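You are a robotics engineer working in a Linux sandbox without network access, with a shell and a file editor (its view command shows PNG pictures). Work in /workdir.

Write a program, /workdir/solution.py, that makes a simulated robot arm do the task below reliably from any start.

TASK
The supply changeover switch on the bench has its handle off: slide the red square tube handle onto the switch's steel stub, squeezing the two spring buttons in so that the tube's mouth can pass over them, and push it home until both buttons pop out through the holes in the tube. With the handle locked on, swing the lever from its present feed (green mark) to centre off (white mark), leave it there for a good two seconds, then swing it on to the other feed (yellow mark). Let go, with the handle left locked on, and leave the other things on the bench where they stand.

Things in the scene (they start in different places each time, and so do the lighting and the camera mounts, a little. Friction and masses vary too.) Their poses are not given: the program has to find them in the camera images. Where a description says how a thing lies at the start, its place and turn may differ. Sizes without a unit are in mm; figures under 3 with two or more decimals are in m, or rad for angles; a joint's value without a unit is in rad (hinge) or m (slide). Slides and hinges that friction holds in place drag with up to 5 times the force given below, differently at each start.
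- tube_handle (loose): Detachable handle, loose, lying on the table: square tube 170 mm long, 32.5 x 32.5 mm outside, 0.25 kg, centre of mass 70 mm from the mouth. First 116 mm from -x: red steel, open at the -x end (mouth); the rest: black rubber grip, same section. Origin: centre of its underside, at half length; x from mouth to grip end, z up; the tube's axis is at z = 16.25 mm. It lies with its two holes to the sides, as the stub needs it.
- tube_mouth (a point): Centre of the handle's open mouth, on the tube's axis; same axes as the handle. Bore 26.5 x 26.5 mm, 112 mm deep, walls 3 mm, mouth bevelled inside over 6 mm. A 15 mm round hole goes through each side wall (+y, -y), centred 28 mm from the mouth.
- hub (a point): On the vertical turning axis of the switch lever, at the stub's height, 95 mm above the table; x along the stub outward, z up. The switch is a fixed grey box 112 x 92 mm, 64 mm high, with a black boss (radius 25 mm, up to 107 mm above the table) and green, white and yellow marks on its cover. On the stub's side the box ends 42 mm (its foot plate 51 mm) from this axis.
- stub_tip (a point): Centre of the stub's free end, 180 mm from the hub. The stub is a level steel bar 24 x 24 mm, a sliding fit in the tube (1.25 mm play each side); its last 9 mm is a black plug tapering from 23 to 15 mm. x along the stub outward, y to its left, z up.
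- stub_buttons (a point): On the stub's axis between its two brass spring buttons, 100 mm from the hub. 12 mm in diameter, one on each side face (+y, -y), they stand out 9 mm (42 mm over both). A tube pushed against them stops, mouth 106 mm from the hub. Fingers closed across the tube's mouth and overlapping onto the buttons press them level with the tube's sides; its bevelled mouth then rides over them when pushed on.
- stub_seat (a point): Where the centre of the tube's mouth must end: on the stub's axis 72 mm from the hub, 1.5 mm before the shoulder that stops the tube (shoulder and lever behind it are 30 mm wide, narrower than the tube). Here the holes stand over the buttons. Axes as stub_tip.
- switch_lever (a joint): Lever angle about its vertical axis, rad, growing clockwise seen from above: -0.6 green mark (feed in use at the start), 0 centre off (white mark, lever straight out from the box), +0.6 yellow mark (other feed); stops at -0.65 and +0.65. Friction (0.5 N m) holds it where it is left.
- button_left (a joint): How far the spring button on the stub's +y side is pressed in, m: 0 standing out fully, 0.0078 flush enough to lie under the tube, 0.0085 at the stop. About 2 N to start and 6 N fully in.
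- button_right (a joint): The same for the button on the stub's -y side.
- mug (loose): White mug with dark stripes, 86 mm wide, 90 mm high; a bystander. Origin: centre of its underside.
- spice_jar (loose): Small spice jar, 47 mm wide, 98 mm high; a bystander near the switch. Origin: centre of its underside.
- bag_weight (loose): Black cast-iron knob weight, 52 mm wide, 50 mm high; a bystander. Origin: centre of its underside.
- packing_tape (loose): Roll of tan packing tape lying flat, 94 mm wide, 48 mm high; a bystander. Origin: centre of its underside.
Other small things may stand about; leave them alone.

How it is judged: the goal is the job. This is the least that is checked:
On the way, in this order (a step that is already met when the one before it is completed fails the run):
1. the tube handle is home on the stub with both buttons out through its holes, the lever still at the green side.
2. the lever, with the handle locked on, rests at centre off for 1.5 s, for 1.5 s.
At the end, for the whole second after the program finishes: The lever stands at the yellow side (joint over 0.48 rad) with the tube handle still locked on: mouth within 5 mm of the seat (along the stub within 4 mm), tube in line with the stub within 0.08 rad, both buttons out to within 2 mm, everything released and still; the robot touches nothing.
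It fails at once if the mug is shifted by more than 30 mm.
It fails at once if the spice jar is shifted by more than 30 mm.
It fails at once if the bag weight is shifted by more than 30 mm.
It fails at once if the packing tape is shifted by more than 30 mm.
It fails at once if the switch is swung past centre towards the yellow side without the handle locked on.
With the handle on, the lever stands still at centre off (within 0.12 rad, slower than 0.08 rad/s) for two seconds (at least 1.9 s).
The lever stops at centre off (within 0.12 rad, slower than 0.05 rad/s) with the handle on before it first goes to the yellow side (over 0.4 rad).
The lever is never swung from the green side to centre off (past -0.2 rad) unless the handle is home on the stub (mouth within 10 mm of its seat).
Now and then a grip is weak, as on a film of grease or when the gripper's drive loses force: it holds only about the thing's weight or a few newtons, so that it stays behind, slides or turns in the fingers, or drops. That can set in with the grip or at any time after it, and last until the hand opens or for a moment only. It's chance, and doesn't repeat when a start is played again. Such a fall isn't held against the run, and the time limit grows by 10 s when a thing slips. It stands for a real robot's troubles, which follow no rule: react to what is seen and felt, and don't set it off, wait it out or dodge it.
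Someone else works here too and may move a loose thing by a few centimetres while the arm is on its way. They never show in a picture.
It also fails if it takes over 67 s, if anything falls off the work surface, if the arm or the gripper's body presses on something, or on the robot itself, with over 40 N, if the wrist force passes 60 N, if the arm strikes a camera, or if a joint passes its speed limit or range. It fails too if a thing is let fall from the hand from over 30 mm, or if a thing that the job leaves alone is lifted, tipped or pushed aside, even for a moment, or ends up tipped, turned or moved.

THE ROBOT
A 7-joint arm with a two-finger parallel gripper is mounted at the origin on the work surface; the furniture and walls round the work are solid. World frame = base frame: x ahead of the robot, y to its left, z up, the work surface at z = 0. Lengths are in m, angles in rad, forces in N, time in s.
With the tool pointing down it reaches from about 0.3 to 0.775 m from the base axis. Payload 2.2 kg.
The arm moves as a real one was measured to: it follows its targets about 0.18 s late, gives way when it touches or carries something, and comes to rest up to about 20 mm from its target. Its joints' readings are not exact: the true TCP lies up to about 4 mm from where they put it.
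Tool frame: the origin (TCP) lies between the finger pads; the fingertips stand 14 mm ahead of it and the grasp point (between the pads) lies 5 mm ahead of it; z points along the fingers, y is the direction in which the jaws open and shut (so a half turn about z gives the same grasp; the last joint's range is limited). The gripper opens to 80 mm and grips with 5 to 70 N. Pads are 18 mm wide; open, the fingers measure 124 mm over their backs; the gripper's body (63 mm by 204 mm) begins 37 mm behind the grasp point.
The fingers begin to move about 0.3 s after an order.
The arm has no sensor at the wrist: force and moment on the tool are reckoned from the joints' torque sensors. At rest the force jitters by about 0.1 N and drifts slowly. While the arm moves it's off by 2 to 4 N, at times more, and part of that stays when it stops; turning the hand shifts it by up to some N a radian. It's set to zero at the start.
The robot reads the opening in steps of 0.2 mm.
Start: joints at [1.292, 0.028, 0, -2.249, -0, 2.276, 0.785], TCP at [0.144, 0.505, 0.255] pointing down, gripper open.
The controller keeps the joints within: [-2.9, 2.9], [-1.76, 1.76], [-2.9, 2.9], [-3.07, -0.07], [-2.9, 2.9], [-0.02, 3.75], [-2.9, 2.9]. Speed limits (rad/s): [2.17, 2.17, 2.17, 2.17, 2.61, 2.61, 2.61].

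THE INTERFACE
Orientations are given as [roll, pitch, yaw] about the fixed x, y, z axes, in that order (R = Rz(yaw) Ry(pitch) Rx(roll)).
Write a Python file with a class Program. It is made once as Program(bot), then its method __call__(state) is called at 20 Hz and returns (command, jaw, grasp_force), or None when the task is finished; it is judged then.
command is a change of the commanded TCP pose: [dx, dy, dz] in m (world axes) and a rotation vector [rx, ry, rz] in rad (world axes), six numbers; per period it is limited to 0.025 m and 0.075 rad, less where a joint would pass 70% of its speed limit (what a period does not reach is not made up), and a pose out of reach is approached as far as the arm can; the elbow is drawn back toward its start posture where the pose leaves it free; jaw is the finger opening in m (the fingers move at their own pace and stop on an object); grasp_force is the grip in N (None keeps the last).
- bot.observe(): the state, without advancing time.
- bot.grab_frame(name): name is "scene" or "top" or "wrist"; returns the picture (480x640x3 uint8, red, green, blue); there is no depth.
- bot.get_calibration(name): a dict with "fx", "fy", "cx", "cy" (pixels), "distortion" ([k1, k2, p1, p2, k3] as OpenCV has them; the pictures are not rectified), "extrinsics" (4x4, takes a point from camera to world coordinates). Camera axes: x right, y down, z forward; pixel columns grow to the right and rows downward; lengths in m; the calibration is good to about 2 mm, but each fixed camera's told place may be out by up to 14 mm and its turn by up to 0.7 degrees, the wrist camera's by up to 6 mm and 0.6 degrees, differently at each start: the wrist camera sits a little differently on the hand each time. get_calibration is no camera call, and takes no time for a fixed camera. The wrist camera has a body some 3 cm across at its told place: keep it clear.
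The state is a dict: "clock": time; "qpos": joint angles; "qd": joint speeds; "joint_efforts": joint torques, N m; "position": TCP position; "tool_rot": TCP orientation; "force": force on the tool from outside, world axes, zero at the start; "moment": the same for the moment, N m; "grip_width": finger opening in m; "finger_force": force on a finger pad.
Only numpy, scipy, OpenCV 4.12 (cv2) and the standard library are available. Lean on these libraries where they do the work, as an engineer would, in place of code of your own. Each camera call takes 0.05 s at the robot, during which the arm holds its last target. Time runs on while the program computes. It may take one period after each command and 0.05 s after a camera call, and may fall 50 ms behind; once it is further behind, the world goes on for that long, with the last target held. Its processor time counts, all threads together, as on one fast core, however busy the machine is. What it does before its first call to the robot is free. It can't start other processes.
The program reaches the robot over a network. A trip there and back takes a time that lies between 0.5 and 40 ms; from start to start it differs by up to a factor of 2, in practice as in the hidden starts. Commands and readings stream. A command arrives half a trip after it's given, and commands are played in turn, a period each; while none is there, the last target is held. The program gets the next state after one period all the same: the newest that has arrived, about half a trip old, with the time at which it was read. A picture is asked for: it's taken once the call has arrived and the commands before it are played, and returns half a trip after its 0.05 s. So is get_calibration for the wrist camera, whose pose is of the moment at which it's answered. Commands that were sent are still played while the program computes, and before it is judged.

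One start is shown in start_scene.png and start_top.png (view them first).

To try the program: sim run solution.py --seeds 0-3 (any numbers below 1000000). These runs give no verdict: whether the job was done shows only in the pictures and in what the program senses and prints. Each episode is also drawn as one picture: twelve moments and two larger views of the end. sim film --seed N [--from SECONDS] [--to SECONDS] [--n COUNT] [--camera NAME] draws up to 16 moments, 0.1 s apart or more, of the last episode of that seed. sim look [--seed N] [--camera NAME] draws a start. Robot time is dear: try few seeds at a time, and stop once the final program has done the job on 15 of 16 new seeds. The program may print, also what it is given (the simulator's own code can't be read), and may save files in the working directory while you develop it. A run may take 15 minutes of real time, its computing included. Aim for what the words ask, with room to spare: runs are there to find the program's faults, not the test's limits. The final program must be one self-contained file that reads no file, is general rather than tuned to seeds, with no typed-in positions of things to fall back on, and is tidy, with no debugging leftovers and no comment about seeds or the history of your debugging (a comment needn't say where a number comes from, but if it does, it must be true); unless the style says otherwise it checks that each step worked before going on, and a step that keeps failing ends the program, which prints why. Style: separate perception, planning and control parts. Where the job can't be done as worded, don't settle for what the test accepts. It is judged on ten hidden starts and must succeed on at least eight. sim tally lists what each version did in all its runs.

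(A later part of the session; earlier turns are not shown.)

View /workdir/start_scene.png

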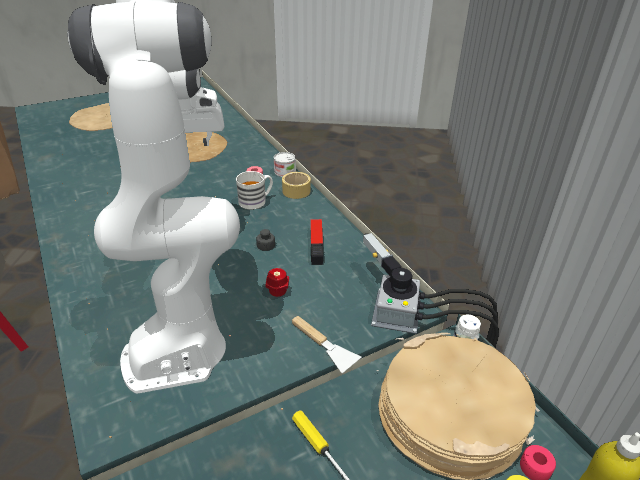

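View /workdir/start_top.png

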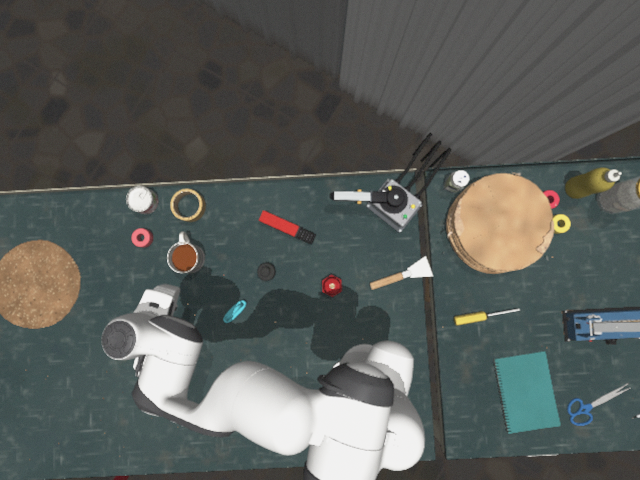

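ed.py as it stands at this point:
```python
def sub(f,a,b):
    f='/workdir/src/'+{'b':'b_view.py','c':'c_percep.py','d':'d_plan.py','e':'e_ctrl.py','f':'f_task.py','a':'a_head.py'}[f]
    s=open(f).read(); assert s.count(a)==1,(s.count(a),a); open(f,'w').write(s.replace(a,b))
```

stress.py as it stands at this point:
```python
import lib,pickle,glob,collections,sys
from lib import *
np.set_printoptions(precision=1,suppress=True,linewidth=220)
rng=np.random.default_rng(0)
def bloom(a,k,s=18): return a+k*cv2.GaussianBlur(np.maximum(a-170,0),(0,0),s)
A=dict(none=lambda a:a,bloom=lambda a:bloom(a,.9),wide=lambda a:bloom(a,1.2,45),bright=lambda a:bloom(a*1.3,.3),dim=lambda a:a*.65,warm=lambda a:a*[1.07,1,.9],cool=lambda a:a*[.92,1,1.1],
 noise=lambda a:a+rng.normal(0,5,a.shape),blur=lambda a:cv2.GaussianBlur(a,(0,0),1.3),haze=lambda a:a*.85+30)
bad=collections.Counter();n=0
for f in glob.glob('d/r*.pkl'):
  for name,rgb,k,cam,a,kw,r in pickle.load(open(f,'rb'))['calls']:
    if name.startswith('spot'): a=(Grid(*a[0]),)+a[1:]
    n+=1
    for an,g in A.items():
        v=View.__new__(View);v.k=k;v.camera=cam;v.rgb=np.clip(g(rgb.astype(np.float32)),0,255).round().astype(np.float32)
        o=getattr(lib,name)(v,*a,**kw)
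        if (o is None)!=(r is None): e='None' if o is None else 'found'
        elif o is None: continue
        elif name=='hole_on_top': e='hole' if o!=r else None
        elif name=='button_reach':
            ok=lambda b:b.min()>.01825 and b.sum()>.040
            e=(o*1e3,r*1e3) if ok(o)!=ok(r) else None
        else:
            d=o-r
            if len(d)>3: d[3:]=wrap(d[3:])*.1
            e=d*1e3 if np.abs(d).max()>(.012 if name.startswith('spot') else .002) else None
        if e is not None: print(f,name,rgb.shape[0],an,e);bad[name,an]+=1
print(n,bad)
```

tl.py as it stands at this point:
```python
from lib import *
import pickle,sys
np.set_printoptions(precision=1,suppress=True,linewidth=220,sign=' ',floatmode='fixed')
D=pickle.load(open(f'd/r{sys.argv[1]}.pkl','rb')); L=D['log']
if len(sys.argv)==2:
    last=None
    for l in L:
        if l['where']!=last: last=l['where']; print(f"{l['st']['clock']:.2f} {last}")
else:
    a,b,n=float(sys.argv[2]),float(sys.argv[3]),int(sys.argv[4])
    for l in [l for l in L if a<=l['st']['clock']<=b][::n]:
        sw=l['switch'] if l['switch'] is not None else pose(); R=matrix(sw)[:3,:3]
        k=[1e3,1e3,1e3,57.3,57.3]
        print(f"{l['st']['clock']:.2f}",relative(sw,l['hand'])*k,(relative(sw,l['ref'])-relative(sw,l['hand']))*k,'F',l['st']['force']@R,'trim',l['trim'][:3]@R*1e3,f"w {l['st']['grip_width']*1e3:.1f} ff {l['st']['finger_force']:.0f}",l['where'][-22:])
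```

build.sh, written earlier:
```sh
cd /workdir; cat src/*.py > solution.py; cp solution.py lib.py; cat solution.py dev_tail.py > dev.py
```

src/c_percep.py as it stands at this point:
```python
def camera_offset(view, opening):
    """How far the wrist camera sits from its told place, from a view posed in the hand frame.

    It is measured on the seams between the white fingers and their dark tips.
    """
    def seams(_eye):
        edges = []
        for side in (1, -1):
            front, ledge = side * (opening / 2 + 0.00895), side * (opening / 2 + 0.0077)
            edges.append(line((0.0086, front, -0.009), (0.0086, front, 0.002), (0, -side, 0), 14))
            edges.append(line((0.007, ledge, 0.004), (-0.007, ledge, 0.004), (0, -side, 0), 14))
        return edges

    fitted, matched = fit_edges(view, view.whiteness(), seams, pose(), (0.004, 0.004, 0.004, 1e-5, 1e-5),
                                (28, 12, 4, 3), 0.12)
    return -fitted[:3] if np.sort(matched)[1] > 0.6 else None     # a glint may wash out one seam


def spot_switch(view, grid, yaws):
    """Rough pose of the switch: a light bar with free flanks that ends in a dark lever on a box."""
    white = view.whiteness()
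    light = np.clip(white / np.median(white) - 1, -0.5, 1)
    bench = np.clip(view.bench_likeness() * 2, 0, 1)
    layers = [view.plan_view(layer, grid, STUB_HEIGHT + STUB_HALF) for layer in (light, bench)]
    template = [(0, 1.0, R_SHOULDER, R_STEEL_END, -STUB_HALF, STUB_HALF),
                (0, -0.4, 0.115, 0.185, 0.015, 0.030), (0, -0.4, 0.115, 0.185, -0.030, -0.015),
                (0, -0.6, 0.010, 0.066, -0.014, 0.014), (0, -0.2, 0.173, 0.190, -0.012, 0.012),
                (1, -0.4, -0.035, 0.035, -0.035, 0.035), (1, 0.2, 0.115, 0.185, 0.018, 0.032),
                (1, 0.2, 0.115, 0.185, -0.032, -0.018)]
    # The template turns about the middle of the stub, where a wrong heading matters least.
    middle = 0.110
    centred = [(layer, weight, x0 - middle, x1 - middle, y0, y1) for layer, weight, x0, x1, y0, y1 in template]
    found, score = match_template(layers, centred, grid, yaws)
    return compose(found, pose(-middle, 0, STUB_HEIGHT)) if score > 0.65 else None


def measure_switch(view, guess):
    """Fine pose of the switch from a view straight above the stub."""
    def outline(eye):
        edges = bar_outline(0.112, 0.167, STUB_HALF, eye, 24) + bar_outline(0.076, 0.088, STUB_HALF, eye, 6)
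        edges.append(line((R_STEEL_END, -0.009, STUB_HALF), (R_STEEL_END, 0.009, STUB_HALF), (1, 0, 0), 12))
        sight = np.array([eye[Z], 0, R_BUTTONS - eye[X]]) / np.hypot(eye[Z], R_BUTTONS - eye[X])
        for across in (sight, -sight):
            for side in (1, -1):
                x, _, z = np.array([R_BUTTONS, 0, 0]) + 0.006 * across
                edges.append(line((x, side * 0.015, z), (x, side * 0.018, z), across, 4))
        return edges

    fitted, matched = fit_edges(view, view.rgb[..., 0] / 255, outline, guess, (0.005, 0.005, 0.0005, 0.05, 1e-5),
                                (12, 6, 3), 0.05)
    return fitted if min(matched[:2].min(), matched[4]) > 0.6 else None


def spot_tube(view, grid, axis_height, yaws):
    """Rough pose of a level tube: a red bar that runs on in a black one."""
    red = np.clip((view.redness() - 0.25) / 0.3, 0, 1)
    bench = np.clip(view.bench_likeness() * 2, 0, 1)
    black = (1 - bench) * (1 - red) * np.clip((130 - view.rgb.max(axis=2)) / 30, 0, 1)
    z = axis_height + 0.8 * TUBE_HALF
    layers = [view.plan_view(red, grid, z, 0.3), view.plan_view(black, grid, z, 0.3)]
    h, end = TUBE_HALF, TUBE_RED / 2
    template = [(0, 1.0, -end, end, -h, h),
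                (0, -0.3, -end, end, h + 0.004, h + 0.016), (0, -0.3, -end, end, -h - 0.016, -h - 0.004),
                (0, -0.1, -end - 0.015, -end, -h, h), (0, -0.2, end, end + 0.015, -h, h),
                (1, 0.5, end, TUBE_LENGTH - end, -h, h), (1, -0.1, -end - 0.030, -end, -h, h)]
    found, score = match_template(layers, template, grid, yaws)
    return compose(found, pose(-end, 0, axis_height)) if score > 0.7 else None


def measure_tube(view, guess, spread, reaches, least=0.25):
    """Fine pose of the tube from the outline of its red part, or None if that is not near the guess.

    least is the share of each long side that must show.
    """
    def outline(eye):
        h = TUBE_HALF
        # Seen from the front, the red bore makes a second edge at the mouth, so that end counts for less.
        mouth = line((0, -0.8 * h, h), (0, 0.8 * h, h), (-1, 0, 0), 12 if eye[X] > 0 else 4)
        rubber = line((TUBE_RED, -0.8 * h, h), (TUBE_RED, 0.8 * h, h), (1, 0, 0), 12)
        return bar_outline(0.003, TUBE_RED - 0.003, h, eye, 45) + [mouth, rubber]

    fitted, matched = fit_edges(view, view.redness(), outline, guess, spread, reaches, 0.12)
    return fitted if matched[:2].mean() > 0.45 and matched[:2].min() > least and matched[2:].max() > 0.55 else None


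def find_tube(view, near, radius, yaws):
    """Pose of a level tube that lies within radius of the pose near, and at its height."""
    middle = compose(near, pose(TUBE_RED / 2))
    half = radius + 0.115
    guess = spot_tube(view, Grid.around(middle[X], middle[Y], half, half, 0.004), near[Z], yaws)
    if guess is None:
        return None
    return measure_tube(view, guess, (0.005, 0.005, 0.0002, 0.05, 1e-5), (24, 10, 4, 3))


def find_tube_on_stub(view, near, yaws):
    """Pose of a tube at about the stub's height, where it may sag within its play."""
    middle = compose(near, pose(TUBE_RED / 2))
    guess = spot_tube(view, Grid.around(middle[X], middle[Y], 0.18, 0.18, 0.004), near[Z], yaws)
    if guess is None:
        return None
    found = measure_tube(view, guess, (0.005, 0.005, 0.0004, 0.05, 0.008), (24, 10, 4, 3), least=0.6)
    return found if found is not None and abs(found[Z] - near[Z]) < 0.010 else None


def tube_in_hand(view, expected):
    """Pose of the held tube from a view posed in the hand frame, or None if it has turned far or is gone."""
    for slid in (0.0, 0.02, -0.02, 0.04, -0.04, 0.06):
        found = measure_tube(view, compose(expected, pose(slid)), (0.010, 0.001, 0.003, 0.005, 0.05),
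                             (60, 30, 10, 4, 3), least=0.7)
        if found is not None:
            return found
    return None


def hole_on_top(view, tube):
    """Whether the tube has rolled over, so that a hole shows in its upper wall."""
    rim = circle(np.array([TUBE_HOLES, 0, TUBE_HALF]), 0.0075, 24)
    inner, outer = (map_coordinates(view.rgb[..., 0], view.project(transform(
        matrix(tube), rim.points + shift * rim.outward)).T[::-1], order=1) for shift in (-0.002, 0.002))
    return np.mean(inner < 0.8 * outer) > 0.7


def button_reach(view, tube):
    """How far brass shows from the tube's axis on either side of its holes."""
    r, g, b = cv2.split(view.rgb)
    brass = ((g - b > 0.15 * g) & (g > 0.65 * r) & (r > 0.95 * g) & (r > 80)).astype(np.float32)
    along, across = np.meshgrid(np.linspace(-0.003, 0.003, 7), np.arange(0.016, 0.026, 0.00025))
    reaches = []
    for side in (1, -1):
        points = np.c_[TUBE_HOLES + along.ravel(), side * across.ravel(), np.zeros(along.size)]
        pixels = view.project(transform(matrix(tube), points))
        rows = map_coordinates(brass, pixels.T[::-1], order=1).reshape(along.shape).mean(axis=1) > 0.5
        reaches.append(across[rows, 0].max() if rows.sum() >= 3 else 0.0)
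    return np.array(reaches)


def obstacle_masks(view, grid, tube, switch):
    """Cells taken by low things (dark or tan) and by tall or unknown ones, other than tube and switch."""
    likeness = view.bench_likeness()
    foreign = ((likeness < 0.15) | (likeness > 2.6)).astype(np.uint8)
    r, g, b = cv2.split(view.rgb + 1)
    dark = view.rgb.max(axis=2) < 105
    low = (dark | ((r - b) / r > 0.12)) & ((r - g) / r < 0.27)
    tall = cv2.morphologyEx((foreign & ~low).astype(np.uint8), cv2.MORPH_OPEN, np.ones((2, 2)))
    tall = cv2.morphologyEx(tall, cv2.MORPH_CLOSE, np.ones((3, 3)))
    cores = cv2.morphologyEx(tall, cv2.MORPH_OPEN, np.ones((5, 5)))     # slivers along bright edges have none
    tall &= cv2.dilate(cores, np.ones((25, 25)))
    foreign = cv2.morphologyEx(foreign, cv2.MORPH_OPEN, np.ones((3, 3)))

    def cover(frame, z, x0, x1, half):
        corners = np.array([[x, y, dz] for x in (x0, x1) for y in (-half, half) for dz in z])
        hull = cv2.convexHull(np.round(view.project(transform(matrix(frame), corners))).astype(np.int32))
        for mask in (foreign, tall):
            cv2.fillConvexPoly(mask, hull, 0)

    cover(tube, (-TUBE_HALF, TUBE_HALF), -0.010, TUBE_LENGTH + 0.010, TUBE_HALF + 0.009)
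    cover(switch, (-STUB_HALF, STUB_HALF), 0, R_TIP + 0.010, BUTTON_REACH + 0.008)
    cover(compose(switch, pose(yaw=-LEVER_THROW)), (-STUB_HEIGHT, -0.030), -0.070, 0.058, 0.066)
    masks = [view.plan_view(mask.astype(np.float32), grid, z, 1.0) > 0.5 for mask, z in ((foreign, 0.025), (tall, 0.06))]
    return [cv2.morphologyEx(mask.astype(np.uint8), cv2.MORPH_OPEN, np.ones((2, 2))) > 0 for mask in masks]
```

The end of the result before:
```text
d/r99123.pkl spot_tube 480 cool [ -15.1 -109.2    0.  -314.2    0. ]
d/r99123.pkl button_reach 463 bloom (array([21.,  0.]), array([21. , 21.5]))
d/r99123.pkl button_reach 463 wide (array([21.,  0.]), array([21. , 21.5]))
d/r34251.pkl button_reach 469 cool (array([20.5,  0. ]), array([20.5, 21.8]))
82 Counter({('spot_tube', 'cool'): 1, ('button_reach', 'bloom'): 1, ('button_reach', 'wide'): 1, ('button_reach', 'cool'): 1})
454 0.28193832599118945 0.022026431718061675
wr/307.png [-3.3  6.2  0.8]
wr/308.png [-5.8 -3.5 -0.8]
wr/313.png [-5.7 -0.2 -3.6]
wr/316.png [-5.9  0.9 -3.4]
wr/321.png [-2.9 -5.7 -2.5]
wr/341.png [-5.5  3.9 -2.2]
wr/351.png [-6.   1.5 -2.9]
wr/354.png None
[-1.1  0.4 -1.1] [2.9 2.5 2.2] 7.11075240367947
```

```bash
cd /workdir; python3 - <<'E'
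from lib import *
import pickle,glob
O=[]
for f in glob.glob('d/r*.pkl'):
  for c in [c for c in pickle.load(open(f,'rb'))['calls'] if c[0]=='button_reach'][-2:]:
    v=View.__new__(View);v.k=c[2];v.camera=c[3];u=v.project(transform(matrix(c[4][0]),np.array([[.028,0,0]])))[0].astype(int)
    O.append(cv2.resize(c[1][u[1]-30:u[1]+30,u[0]-60:u[0]+60,::-1],None,fx=3,fy=3,interpolation=0))
    print([c[1][tuple(v.project(transform(matrix(c[4][0]),np.array([[.028,s*.0192,0]])))[0].astype(int)[::-1])] for s in(1,-1)])
cv2.imwrite('m.png',np.vstack([np.hstack(O[:4]),np.hstack(O[4:8]),cv2.resize(cv2.imread('wr/354.png')[300:480,60:540],None,fx=3,fy=3)]))
E
```

View /workdir/m.png

```text
[array([254, 234, 124], dtype=uint8), array([255, 245, 139], dtype=uint8)]
[array([242, 199, 103], dtype=uint8), array([242, 191, 103], dtype=uint8)]
[array([253, 231, 123], dtype=uint8), array([205, 151,  80], dtype=uint8)]
[array([225, 178,  96], dtype=uint8), array([249, 200, 111], dtype=uint8)]
[array([254, 242, 130], dtype=uint8), array([255, 248, 141], dtype=uint8)]
[array([179, 147,  75], dtype=uint8), array([252, 138,  83], dtype=uint8)]
[array([254, 242, 124], dtype=uint8), array([255, 245, 130], dtype=uint8)]
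[array([255, 252, 141], dtype=uint8), array([231, 179,  90], dtype=uint8)]
```

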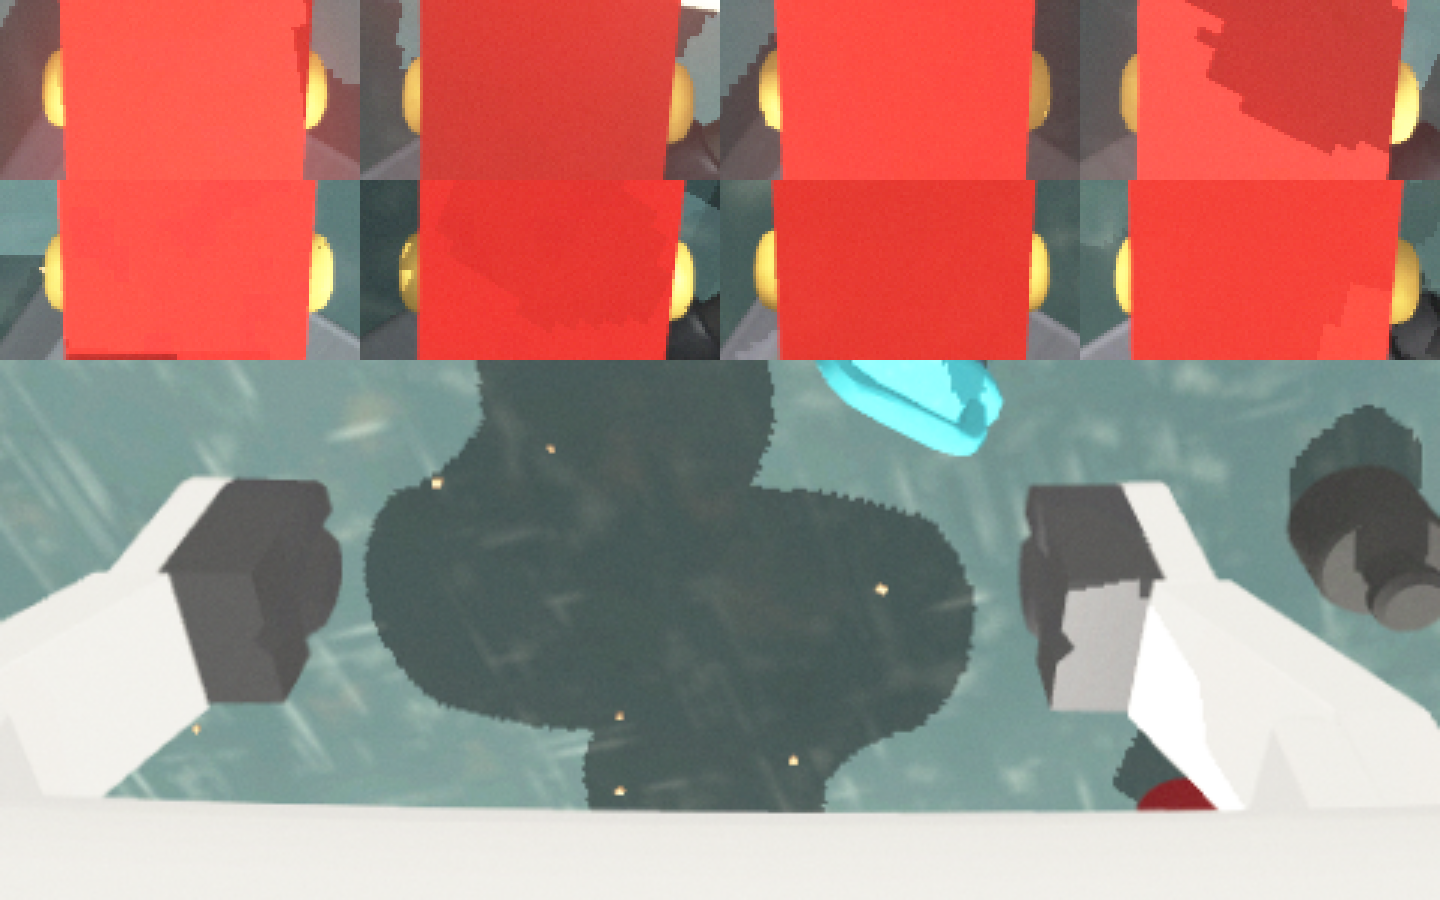

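```bash
cd /workdir; python3 - <<'E'
from ed import sub
sub('c','(g > 0.65 * r) & (r > 0.95 * g)','(g > 0.5 * r) & (r > 0.88 * g)')
sub('c','''line((0.0086, front, -0.009), (0.0086, front, 0.002), (0, -side, 0), 14)''','''line((0.0094, front, -0.008), (0.0094, front, 0.003), (0, -side, 0), 14)''')
sub('c','''line((0.007, ledge, 0.004), (-0.007, ledge, 0.004), (0, -side, 0), 14)''','''line((0.0078, ledge, 0.005), (-0.0062, ledge, 0.005), (0, -side, 0), 14)''')
s=open('src/c_percep.py').read()
a=s.index('    fitted, matched = fit_edges(view, view.whiteness(), seams');b=s.index('def spot_switch')
s=s[:a]+'''    # A glint can make a tip look light grey; the higher power sets white apart from that.
    for power in (1, 3):
        fitted, matched = fit_edges(view, view.whiteness() ** power, seams, pose(),
                                    (0.004, 0.004, 0.004, 1e-5, 1e-5), (28, 12, 4, 3), 0.12)
        if np.sort(matched)[1] > 0.6:
            return -fitted[:3]
    return None


'''+s[b:]
open('src/c_percep.py','w').write(s)
E
sh build.sh; python3 stress.py | grep -v camera_offset; python3 - <<'E'
from lib import *
import pickle,glob
np.set_printoptions(precision=1,suppress=True)
D=pickle.load(open('d/r87551.pkl','rb'));c=[c for c in D['calls'] if c[0]=='camera_offset'][0];R=[]
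for f in sorted(glob.glob('wr/*.png')):
    o=camera_offset(View(cv2.imread(f)[...,::-1].copy(),D['lens'],c[3]),.08)
    if o is None or np.linalg.norm(o)>.0065 or '354' in f: print(f,None if o is None else o*1e3)
    if o is not None: R.append(o*1e3)
R=np.array(R);print(R.mean(0),R.std(0),np.linalg.norm(R,axis=1).max())
E
mk(){ cat dev.py > $1; cat >> $1 <<E

_Q=Program
class Program(_Q):
    t0=None
    def __call__(s,st):
        r=super().__call__(st)
        if r is None: return r
        w=s.where(); a=s.arm
        if s.t0 is None and ($2): s.t0=st['clock']; print('FAULT at',s.t0,w)
        if s.t0 is not None and st['clock']<s.t0+$3 and a.jaw==0: return r[0],$4,r[2]
        return r
E
}
mk f1.py "'insert/carry' in w and a.hand[2]>.095 and a.speed>.04" 0.5 0.045
mk f2.py "'slide_to_buttons' in w" 0.45 0.0338
mk f3.py "'swing' in w and s.lever_angle()>-0.45" 2.0 0.06
mk f4.py "w.endswith('insert/move') and s.mouth_radius(compose(a.reference,s.held))<0.166" 0.3 0.0335
sim run f1.py --seeds 3 >o1.txt & sim run f2.py --seeds 4 >o2.txt & sim run f3.py --seeds 200 >o3.txt & sim run f4.py --seeds 201 >o4.txt & wait; cat o1.txt o2.txt o3.txt o4.txt
```

```text
d/r99123.pkl spot_tube 480 cool [ -15.1 -109.2    0.  -314.2    0. ]
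82 Counter({('spot_tube', 'cool'): 1})
wr/307.png [-2.5  6.2  1.8]
wr/354.png [-0.3  4.5  4.4]
[-0.3  0.4 -0. ] [2.8 2.5 2.3] 6.960028871474714
seed 3: ran (49.83 s, 1.34 s of it while the program computed)
  peaks (forces smoothed over 0.04 s; joint_speed as a share of its limit): {'wrist_N': 10.53, 'joint_speed': 0.38}; upsets: ['tube_handle was moved 25 mm at 2.1 s']
  printed:
    FAULT at 12.3083 put_on_stub/insert/carry/move
     13.4 s  the handle slipped out of the fingers
     30.7 s  mouth 107.0 mm from the hub, lever at -0.60 rad, brass out to 0.0 and 0.0 mm
     36.7 s  mouth 72.7 mm from the hub, lever at -0.61 rad, brass out to 20.5 and 22.3 mm
     44.4 s  rested at centre off (-0.00 rad)
     48.4 s  mouth 74.4 mm from the hub, lever at +0.59 rad, brass out to 20.5 and 22.3 mm
     48.4 s  done: lever at the yellow mark, handle locked on
    key 6789 mount [ 80.7 -15.   76. ] bench_z -1.3 shift [1. 9. 0.]
seed 3 drawn, picture: /workdir/pics/film_34_3.png
1 run
seed 4: ran (50.28 s, 1.08 s of it while the program computed)
  peaks (forces smoothed over 0.04 s; joint_speed as a share of its limit): {'wrist_N': 18.9, 'joint_speed': 0.36}
  printed:
    FAULT at 15.125 put_on_stub/insert/slide_to_buttons/move
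     20.3 s  mouth 145.5 mm from the hub, lever at -0.60 rad, brass out to 0.0 and 0.0 mm
     26.8 s  mouth 112.6 mm from the hub, lever at -0.60 rad, brass out to 0.0 and 0.0 mm
     31.7 s  mouth 107.3 mm from the hub, lever at -0.60 rad, brass out to 0.0 and 0.0 mm
     37.4 s  mouth 72.7 mm from the hub, lever at -0.60 rad, brass out to 21.5 and 21.3 mm
     44.7 s  rested at centre off (-0.00 rad)
     48.8 s  mouth 73.8 mm from the hub, lever at +0.59 rad, brass out to 20.8 and 21.8 mm
     48.8 s  done: lever at the yellow mark, handle locked on
    key 7836 mount [ 80.8 -15.2  83.1] bench_z -1.3 shift [15. -7.  0.]
seed 4 drawn, picture: /workdir/pics/film_31_4.png
1 run
seed 200: ran (55.15 s, 1.34 s of it while the program computed)
  peaks (forces smoothed over 0.04 s; joint_speed as a share of its limit): {'wrist_N': 18.83, 'joint_speed': 0.34}
  printed:
     20.5 s  mouth 107.2 mm from the hub, lever at -0.59 rad, brass out to 0.0 and 0.0 mm
     25.8 s  mouth 111.7 mm from the hub, lever at -0.59 rad, brass out to 0.0 and 0.0 mm
     31.5 s  mouth 107.3 mm from the hub, lever at -0.59 rad, brass out to 0.0 and 0.0 mm
     37.0 s  mouth 72.7 mm from the hub, lever at -0.60 rad, brass out to 20.8 and 21.8 mm
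    FAULT at 40.5917 throw/swing
     42.6 s  mouth 73.0 mm from the hub, lever at -0.19 rad, brass out to 22.5 and 20.0 mm
     49.6 s  rested at centre off (-0.00 rad)
     53.6 s  mouth 74.3 mm from the hub, lever at +0.58 rad, brass out to 20.5 and 22.0 mm
     53.6 s  done: lever at the yellow mark, handle locked on
    key 6316 mount [ 80.6 -16.7  80.5] bench_z -1.2 shift [9. 8. 0.]
seed 200 drawn, picture: /workdir/pics/film_33_200.png
1 run
seed 201: ran (49.15 s, 1.12 s of it while the program computed)
  peaks (forces smoothed over 0.04 s; joint_speed as a share of its limit): {'wrist_N': 13.26, 'joint_speed': 0.32}
  printed:
    FAULT at 14.625 put_on_stub/insert/move
     15.4 s  the mouth caught on the end of the stub
     15.4 s  the handle slipped out of the fingers
     30.2 s  mouth 107.0 mm from the hub, lever at -0.61 rad, brass out to 0.0 and 0.0 mm
     36.0 s  mouth 72.5 mm from the hub, lever at -0.61 rad, brass out to 20.8 and 22.0 mm
     43.8 s  rested at centre off (-0.00 rad)
     47.7 s  mouth 73.8 mm from the hub, lever at +0.58 rad, brass out to 20.5 and 22.3 mm
     47.7 s  done: lever at the yellow mark, handle locked on
    key 18435 mount [ 81.8 -16.8  81. ] bench_z -0.9 shift [  4. -11.   0.]
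seed 201 drawn, picture: /workdir/pics/film_32_201.png
1 run
```

```bash
cd /workdir; python3 tl.py 6316 21.8 25.5 2 | cut -c1-170; python3 tl.py 7836 22 26.5 2 | cut -c1-170; sim film --seed 201 --from 14.4 --to 16.6 --n 12 --camera scene
```

```text
21.82 [107.1  -0.4   3.8   0.1   0.1] [-2.1  0.4  1.2 -0.1 -0.1] F [ 0.6  0.3  0.9] trim [ 0.4 -2.5  3.4] w 79.9 ff 0 lock/take_on_stub/move
21.92 [107.1  -1.0   4.0   0.1  -0.0] [-2.1  1.0  1.0 -0.1  0.0] F [ 0.5  0.8  0.5] trim [-0.0 -2.3  3.7] w 79.9 ff 0 lock/take_on_stub/move
22.02 [106.7  -1.7   4.4   0.0  -0.1] [-1.7  1.7  0.6 -0.0  0.1] F [ 0.8  1.0  0.1] trim [-0.4 -1.9  3.9] w 79.9 ff 0 lock/take_on_stub/move
22.12 [105.9  -0.9   4.7   0.0  -0.1] [-0.9  0.9  0.3 -0.0  0.1] F [ 1.5  0.9 -0.4] trim [-0.7 -1.7  3.9] w 79.9 ff 0 lock/take_on_stub/move
22.22 [105.1  -0.2   5.4  -0.1  -0.1] [-0.1  0.2 -0.4  0.1  0.1] F [ 1.8  0.3 -0.4] trim [-0.7 -1.7  3.9] w 79.9 ff 0 ake_on_stub/close/wait
22.32 [105.0  -0.1   6.2  -0.1  -0.1] [-0.0  0.1 -1.2  0.1  0.1] F [ 1.7 -0.0 -1.0] trim [-0.7 -1.7  3.9] w 79.9 ff 0 ake_on_stub/close/wait
22.42 [105.1  -0.0   6.7  -0.1  -0.1] [-0.1  0.0 -1.7  0.1  0.1] F [ 1.3  0.0 -1.1] trim [-0.7 -1.7  3.9] w 79.9 ff 0 ake_on_stub/close/wait
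22.52 [105.1  -0.0   6.8  -0.1  -0.1] [-0.1  0.0 -1.8  0.1  0.1] F [ 1.5  0.0 -1.1] trim [-0.7 -1.7  3.9] w 79.9 ff 0 ake_on_stub/close/wait
22.62 [105.1   0.0   6.8  -0.1  -0.1] [-0.1 -0.0 -1.8  0.1  0.1] F [ 1.6  0.1 -1.2] trim [-0.7 -1.7  3.9] w 73.1 ff 0 ake_on_stub/close/wait
22.72 [105.1   0.0   6.8  -0.1  -0.1] [-0.1 -0.0 -1.8  0.1  0.1] F [ 1.5  0.0 -1.2] trim [-0.7 -1.7  3.9] w 63.6 ff 0 ake_on_stub/close/wait
22.82 [105.0   0.0   6.8  -0.1  -0.1] [-0.0 -0.0 -1.8  0.1  0.1] F [ 1.4  0.1 -1.2] trim [-0.7 -1.7  3.9] w 53.6 ff 0 ake_on_stub/close/wait
22.92 [105.0   0.0   6.8  -0.1  -0.1] [ 0.0 -0.0 -1.8  0.1  0.1] F [ 1.4  0.1 -1.1] trim [-0.7 -1.7  3.9] w 43.6 ff 0 ake_on_stub/close/wait
23.02 [104.9   0.0   6.8  -0.1  -0.1] [ 0.1 -0.0 -1.8  0.1  0.1] F [ 1.5  0.2 -1.0] trim [-0.7 -1.7  3.9] w 33.6 ff 4 ake_on_stub/close/wait
23.12 [105.0   0.0   6.8  -0.1  -0.2] [ 0.0 -0.0 -1.8  0.1  0.2] F [ 1.5 -0.4 -1.3] trim [-0.7 -1.7  3.9] w 31.6 ff 60 ake_on_stub/close/wait
23.22 [105.0   0.0   6.8  -0.1  -0.2] [-2.2 -0.0 -1.8  0.1  0.2] F [ 1.5 -0.3 -1.2] trim [-0.7 -1.7  3.9] w 31.6 ff 60 lock/push_home/press
23.32 [105.0   0.0   6.8  -0.1  -0.2] [-6.7 -0.0 -1.8  0.1  0.2] F [ 1.6 -0.1 -1.2] trim [-0.7 -1.7  3.9] w 31.8 ff 48 lock/push_home/press
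23.42 [104.8   0.0   6.8  -0.1  -0.2] [-11.1  -0.0  -1.8   0.1   0.2] F [ 3.0  0.2 -1.0] trim [-0.7 -1.7  3.9] w 31.8 ff 48 lock/push_home/press
23.52 [103.2   0.0   6.8  -0.1  -0.3] [-13.9  -0.0  -1.8   0.1   0.3] F [ 3.3  0.0 -0.6] trim [-0.7 -1.7  3.9] w 31.8 ff 48 lock/push_home/press
23.62 [100.2   0.1   6.6  -0.1  -0.3] [-15.4  -0.1  -1.6   0.1   0.3] F [ 5.3 -0.7 -0.1] trim [-0.7 -1.7  3.9] w 31.6 ff 48 lock/push_home/press
23.72 [97.0  0.2  6.5  0.0 -0.3] [-16.8  -0.2  -1.5  -0.0   0.3] F [ 4.8 -0.5 -0.3] trim [-0.7 -1.7  3.9] w 30.6 ff 48 lock/push_home/press
23.82 [90.2  0.1  6.5 -0.1 -0.2] [ 4.6 -0.3  0.2  0.1 -0.0] F [ 43.6   0.6   2.2] trim [-0.7 -1.7  3.9] w 23.8 ff 56 lock/push_home/wait
23.92 [90.5  0.1  6.5 -0.1 -0.5] [ 4.3 -0.4  0.2  0.1  0.2] F [ 2.8 -0.9 -0.8] trim [-0.7 -1.7  3.9] w 23.8 ff 57 lock/open
24.02 [90.6  0.1  6.5 -0.1 -0.5] [ 4.2 -0.4  0.2  0.1  0.2] F [ 0.5 -0.9 -0.4] trim [-0.7 -1.7  3.9] w 23.8 ff 57 lock/open
24.12 [90.6  0.1  6.5 -0.1 -0.5] [ 4.2 -0.4  0.2  0.1  0.2] F [ 0.4 -0.9 -0.4] trim [-0.7 -1.7  3.9] w 23.8 ff 57 lock/open
24.22 [90.6  0.1  6.5 -0.1 -0.5] [ 4.2 -0.4  0.2  0.1  0.2] F [10.7  0.6 -0.3] trim [-0.7 -1.7  3.9] w 24.1 ff 31 lock/open
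24.32 [90.9  0.1  6.5 -0.0 -0.5] [ 3.9 -0.4  0.2  0.0  0.2] F [ 0.6  0.3 -0.4] trim [-0.7 -1.7  3.9] w 30.9 ff 0 lock/open
24.42 [91.3  0.1  6.5  0.0 -0.5] [ 3.5 -0.4  0.2 -0.0  0.2] F [-0.3 -0.2 -0.8] trim [-0.7 -1.7  3.9] w 40.4 ff 1 lock/open
24.52 [92.3  0.2  6.4  0.1 -0.5] [ 2.5 -0.3  0.7 -0.1  0.2] F [ 0.1  0.2 -0.7] trim [-0.4 -1.7  4.0] w 50.4 ff 0 lock/inspect/move
24.62 [93.3  0.2  6.4  0.2 -0.5] [ 1.4  1.0  4.5 -0.2  0.3] F [ 0.1 -0.2 -1.5] trim [-0.1 -1.8  4.0] w 60.4 ff 0 lock/inspect/move
24.72 [93.8  0.7  6.5  0.3 -0.5] [ 0.9  3.2 12.2 -0.3  0.3] F [-0.2 -0.1 -1.5] trim [ 0.2 -2.0  4.1] w 70.4 ff 0 lock/inspect/move
24.82 [94.2  1.2  8.1  0.3 -0.5] [ 0.4  6.2 21.0 -0.3  0.3] F [ 0.1  0.0 -2.7] trim [ 0.3 -2.2  4.2] w 78.3 ff 0 lock/inspect/move
24.92 [94.6  1.6 12.5  0.3 -0.4] [-0.1  9.0 26.1 -0.2  0.3] F [-0.7 -0.1 -3.7] trim [ 0.4 -2.2  4.3] w 79.9 ff 0 lock/inspect/move
25.02 [95.1  2.5 20.4  0.2 -0.3] [-0.6 10.7 25.6 -0.2  0.3] F [-1.6 -0.3 -3.6] trim [ 0.3 -1.9  4.2] w 79.9 ff 0 lock/inspect/move
25.12 [95.4  4.4 30.6  0.2 -0.3] [-1.0 10.6 20.7 -0.2  0.2] F [-1.5 -1.5 -3.4] trim [ 0.2 -1.3  4.0] w 79.9 ff 0 lock/inspect/move
25.22 [95.4  7.0 41.1  0.1 -0.2] [-1.1  9.1 13.4 -0.1  0.2] F [-1.8 -1.4 -2.4] trim [-0.0 -0.4  3.7] w 79.9 ff 0 lock/inspect/move
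25.32 [95.3 10.1 49.6  0.1 -0.2] [-1.0  6.4  6.2 -0.1  0.2] F [-1.1 -0.7 -1.6] trim [-0.2  0.5  3.4] w 79.9 ff 0 lock/inspect/move
25.42 [95.2 13.3 55.2  0.0 -0.1] [-0.8  3.4  1.0 -0.0  0.1] F [-1.1 -0.7 -1.2] trim [-0.4  1.1  3.0] w 79.9 ff 0 lock/inspect/move
22.02 [194.9  -1.2   5.0   0.0  -0.0] [ 0.6  1.2  0.0 -0.0  0.0] F [ 1.1 -2.3  2.4] trim [ 0.6 -1.4  3.9] w 79.9 ff 0 ake_on_stub/close/wait
22.12 [194.9  -0.1   5.3   0.0  -0.0] [ 0.6  0.1 -0.3 -0.0  0.0] F [ 0.9 -2.8  2.0] trim [ 0.6 -1.4  3.9] w 79.9 ff 0 ake_on_stub/close/wait
22.22 [195.0   0.2   5.9   0.0  -0.0] [ 0.5 -0.2 -0.9 -0.0  0.0] F [ 1.1 -3.1  1.9] trim [ 0.6 -1.4  3.9] w 79.9 ff 0 ake_on_stub/close/wait
22.32 [195.2   0.1   6.4   0.0  -0.0] [ 0.3 -0.1 -1.4 -0.0  0.0] F [ 1.4 -3.0  1.8] trim [ 0.6 -1.4  3.9] w 79.9 ff 0 ake_on_stub/close/wait
22.42 [195.2   0.1   6.5   0.0  -0.1] [ 0.3 -0.1 -1.5 -0.0  0.1] F [ 1.4 -3.1  1.6] trim [ 0.6 -1.4  3.9] w 76.7 ff 0 ake_on_stub/close/wait
22.52 [195.3   0.2   6.5   0.0  -0.1] [ 0.2 -0.2 -1.5 -0.0  0.1] F [ 1.4 -3.1  1.6] trim [ 0.6 -1.4  3.9] w 67.6 ff 0 ake_on_stub/close/wait
22.62 [195.3   0.2   6.5   0.0  -0.1] [ 0.2 -0.2 -1.5 -0.0  0.1] F [ 1.3 -3.0  1.6] trim [ 0.6 -1.4  3.9] w 57.7 ff 0 ake_on_stub/close/wait
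22.72 [195.3   0.2   6.5   0.0  -0.1] [ 0.2 -0.2 -1.5 -0.0  0.1] F [ 1.3 -3.1  1.6] trim [ 0.6 -1.4  3.9] w 47.7 ff 0 ake_on_stub/close/wait
22.82 [195.4   0.2   6.5   0.0  -0.1] [ 0.1 -0.2 -1.5 -0.0  0.1] F [ 1.3 -3.2  1.5] trim [ 0.6 -1.4  3.9] w 37.7 ff 0 ake_on_stub/close/wait
22.92 [195.5   0.6   6.5  -0.0  -0.1] [-0.0 -0.6 -1.5  0.0  0.1] F [ 1.0 -4.0  0.6] trim [ 0.6 -1.4  3.9] w 32.2 ff 60 ake_on_stub/close/wait
23.02 [195.5   0.6   6.5  -0.0  -0.1] [-0.9 -0.6 -1.5  0.0  0.1] F [ 1.1 -4.3  0.7] trim [ 0.6 -1.4  3.9] w 32.2 ff 60 /slide_to_buttons/move
23.12 [195.5   0.6   6.5  -0.0  -0.1] [-3.5 -0.6 -1.5  0.0  0.1] F [ 1.0 -4.4  0.8] trim [ 0.6 -1.4  3.9] w 32.2 ff 60 /slide_to_buttons/move
23.22 [195.5   0.6   6.5  -0.0  -0.1] [-7.6 -0.6 -1.5  0.0  0.1] F [ 1.0 -4.7  0.8] trim [ 0.6 -1.4  3.9] w 32.2 ff 60 /slide_to_buttons/move
23.32 [195.5   0.6   6.5  -0.1  -0.1] [-13.0  -0.6  -1.5   0.1   0.1] F [ 2.6 -4.2  1.5] trim [ 0.6 -1.4  3.9] w 32.2 ff 60 /slide_to_buttons/move
23.42 [195.4   0.5   6.5  -0.1  -0.2] [-19.2  -0.5  -1.5   0.1   0.2] F [ 4.9 -3.7  1.8] trim [ 0.6 -1.4  3.9] w 32.2 ff 60 /slide_to_buttons/move
23.52 [194.7   0.6   6.6  -0.1  -0.3] [-24.6  -0.6  -1.6   0.1   0.3] F [ 6.6 -3.8  2.2] trim [ 0.6 -1.4  3.9] w 32.2 ff 60 /slide_to_buttons/move
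23.62 [192.9   0.6   6.9   0.0  -0.4] [-27.5  -0.6  -1.9  -0.0   0.4] F [10.0 -3.4  1.2] trim [ 0.6 -1.4  3.9] w 32.2 ff 60 /slide_to_buttons/move
23.72 [191.3   0.6   7.2   0.1  -0.5] [-29.1  -0.6  -2.2  -0.1   0.5] F [12.3 -2.6  1.3] trim [ 0.6 -1.4  3.9] w 32.2 ff 60 /slide_to_buttons/move
23.82 [190.1   0.6   7.4   0.2  -0.6] [-29.7  -0.6  -2.4  -0.2   0.6] F [13.6 -2.5  1.3] trim [ 0.6 -1.4  3.9] w 32.2 ff 60 /slide_to_buttons/move
23.92 [189.1   0.6   7.6   0.3  -0.7] [-29.8  -0.6  -2.6  -0.3   0.7] F [15.1 -2.1  1.6] trim [ 0.6 -1.4  3.9] w 32.2 ff 60 /slide_to_buttons/move
24.02 [188.5   0.6   7.6   0.4  -0.7] [-29.5  -0.6  -2.6  -0.4   0.7] F [15.8 -1.8  1.6] trim [ 0.6 -1.4  3.9] w 32.2 ff 60 /slide_to_buttons/move
24.12 [188.2   0.6   7.7   0.4  -0.8] [-30.7  -0.6  -2.7  -0.4   0.8] F [15.9 -1.8  1.4] trim [ 0.6 -1.4  3.9] w 32.2 ff 60 slide_to_buttons/press
24.22 [188.1   0.6   7.7   0.4  -0.8] [-33.6  -0.6  -2.7  -0.4   0.8] F [16.0 -1.7  1.6] trim [ 0.6 -1.4  3.9] w 32.2 ff 60 slide_to_buttons/press
24.32 [188.0   0.7   7.7   0.5  -0.8] [-36.5  -0.7  -2.7  -0.5   0.8] F [16.7 -1.5  1.9] trim [ 0.6 -1.4  3.9] w 32.2 ff 60 slide_to_buttons/press
24.42 [187.0   0.6   7.9   0.5  -0.8] [-38.5  -0.6  -2.9  -0.5   0.8] F [17.9 -1.5  1.9] trim [ 0.6 -1.4  3.9] w 32.2 ff 60 slide_to_buttons/press
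24.52 [185.5   0.7   8.1   0.5  -0.9] [-40.0  -0.7  -3.1  -0.5   0.9] F [17.9 -1.6  1.2] trim [ 0.6 -1.4  3.9] w 32.2 ff 60 slide_to_buttons/press
24.62 [183.1   0.8   8.4   0.5  -0.9] [-40.6  -0.8  -3.4  -0.5   0.9] F [17.5 -2.0  2.9] trim [ 0.6 -1.4  3.9] w 32.2 ff 60 slide_to_buttons/press
24.72 [179.3   0.7   8.9   0.5  -0.9] [-39.8  -0.7  -3.9  -0.5   0.9] F [15.9 -0.7  3.7] trim [ 0.6 -1.4  3.9] w 32.2 ff 60 slide_to_buttons/press
24.82 [174.1   0.6   9.4   0.4  -0.9] [-34.6  -0.6  -4.4  -0.4   0.9] F [13.6 -1.7  2.9] trim [ 0.6 -1.4  3.9] w 32.2 ff 60 /slide_to_buttons/wait
24.92 [167.5   0.5   9.8   0.2  -0.9] [ 0.0  0.0  0.0  0.0  0.0] F [11.3 -1.7  2.3] trim [ 0.6 -1.4  3.9] w 32.2 ff 60 lock/open
25.02 [161.3   0.3  10.1   0.0  -0.8] [ 6.2  0.2 -0.3  0.2 -0.0] F [ 9.4 -0.8  3.7] trim [ 0.6 -1.4  3.9] w 32.2 ff 60 lock/open
25.12 [160.1   0.2  10.2  -0.1  -0.8] [ 7.4  0.3 -0.4  0.3 -0.1] F [-1.1 -1.9  3.1] trim [ 0.6 -1.4  3.9] w 32.2 ff 60 lock/open
25.22 [160.1   0.2  10.2  -0.1  -0.8] [ 7.4  0.3 -0.4  0.3 -0.1] F [-1.5 -1.8  3.1] trim [ 0.6 -1.4  3.9] w 32.2 ff 60 lock/open
25.32 [160.8   0.3  10.2   0.0  -0.8] [ 6.7  0.2 -0.4  0.2 -0.1] F [ 0.3 -2.0  0.0] trim [ 0.6 -1.4  3.9] w 35.6 ff 0 lock/open
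25.42 [163.5   0.6  10.2   0.4  -0.8] [ 3.9 -0.1 -0.4 -0.2 -0.0] F [-0.4 -2.1  0.4] trim [ 0.6 -1.4  3.9] w 44.7 ff 0 lock/open
25.52 [165.5   0.8  10.2   0.6  -0.8] [ 1.5 -0.2 -0.0 -0.4 -0.0] F [-1.3 -2.5 -0.1] trim [ 0.8 -1.4  3.9] w 54.5 ff 0 lock/inspect/move
25.62 [166.0   0.8  10.2   0.7  -0.8] [-2.3  0.6  2.7 -0.5  0.0] F [-1.1 -2.5  0.0] trim [ 1.1 -1.5  3.8] w 64.5 ff 0 lock/inspect/move
25.72 [166.0   1.4  10.2   0.7  -0.8] [-9.0  1.8  8.1 -0.5  0.1] F [-0.9 -3.3 -0.2] trim [ 1.4 -1.6  3.7] w 74.5 ff 0 lock/inspect/move
25.82 [165.9   2.1  11.3   0.7  -0.8] [-18.4   3.5  14.7  -0.5   0.2] F [-0.4 -3.3 -0.1] trim [ 1.4 -1.9  3.8] w 79.2 ff 0 lock/inspect/move
25.92 [164.1   2.3  14.5   0.4  -0.8] [-27.6   6.1  20.5  -0.4   0.4] F [ 1.1 -3.3 -0.1] trim [ 1.2 -2.1  3.6] w 79.9 ff 0 lock/inspect/move
26.02 [158.5   2.6  20.2  -0.1  -0.7] [-31.8   8.4  22.7   0.1   0.5] F [ 3.0 -2.7 -1.0] trim [ 0.8 -2.0  3.2] w 79.9 ff 0 lock/inspect/move
26.12 [148.6   3.5  28.2  -0.4  -0.6] [-29.3   9.4  20.7   0.4   0.5] F [ 2.5 -4.2  0.2] trim [ 0.5 -1.6  2.8] w 79.9 ff 0 lock/inspect/move
26.22 [136.6   5.1  37.2  -0.6  -0.5] [-22.1   8.9  15.7   0.6   0.4] F [ 0.6 -4.3 -1.3] trim [ 0.4 -0.9  2.4] w 79.9 ff 0 lock/inspect/move
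26.32 [125.8   7.6  45.4  -0.7  -0.3] [-14.1   7.2   9.7   0.7   0.3] F [ 0.6 -4.0 -2.2] trim [ 0.3 -0.1  2.1] w 79.9 ff 0 lock/inspect/move
26.42 [118.4  10.4  51.5  -0.7  -0.3] [-7.9  4.7  4.6  0.7  0.2] F [ 0.4 -2.6 -2.3] trim [ 0.2  0.5  1.7] w 79.9 ff 0 lock/inspect/move
picture: /workdir/pics/part_0_201.png
```

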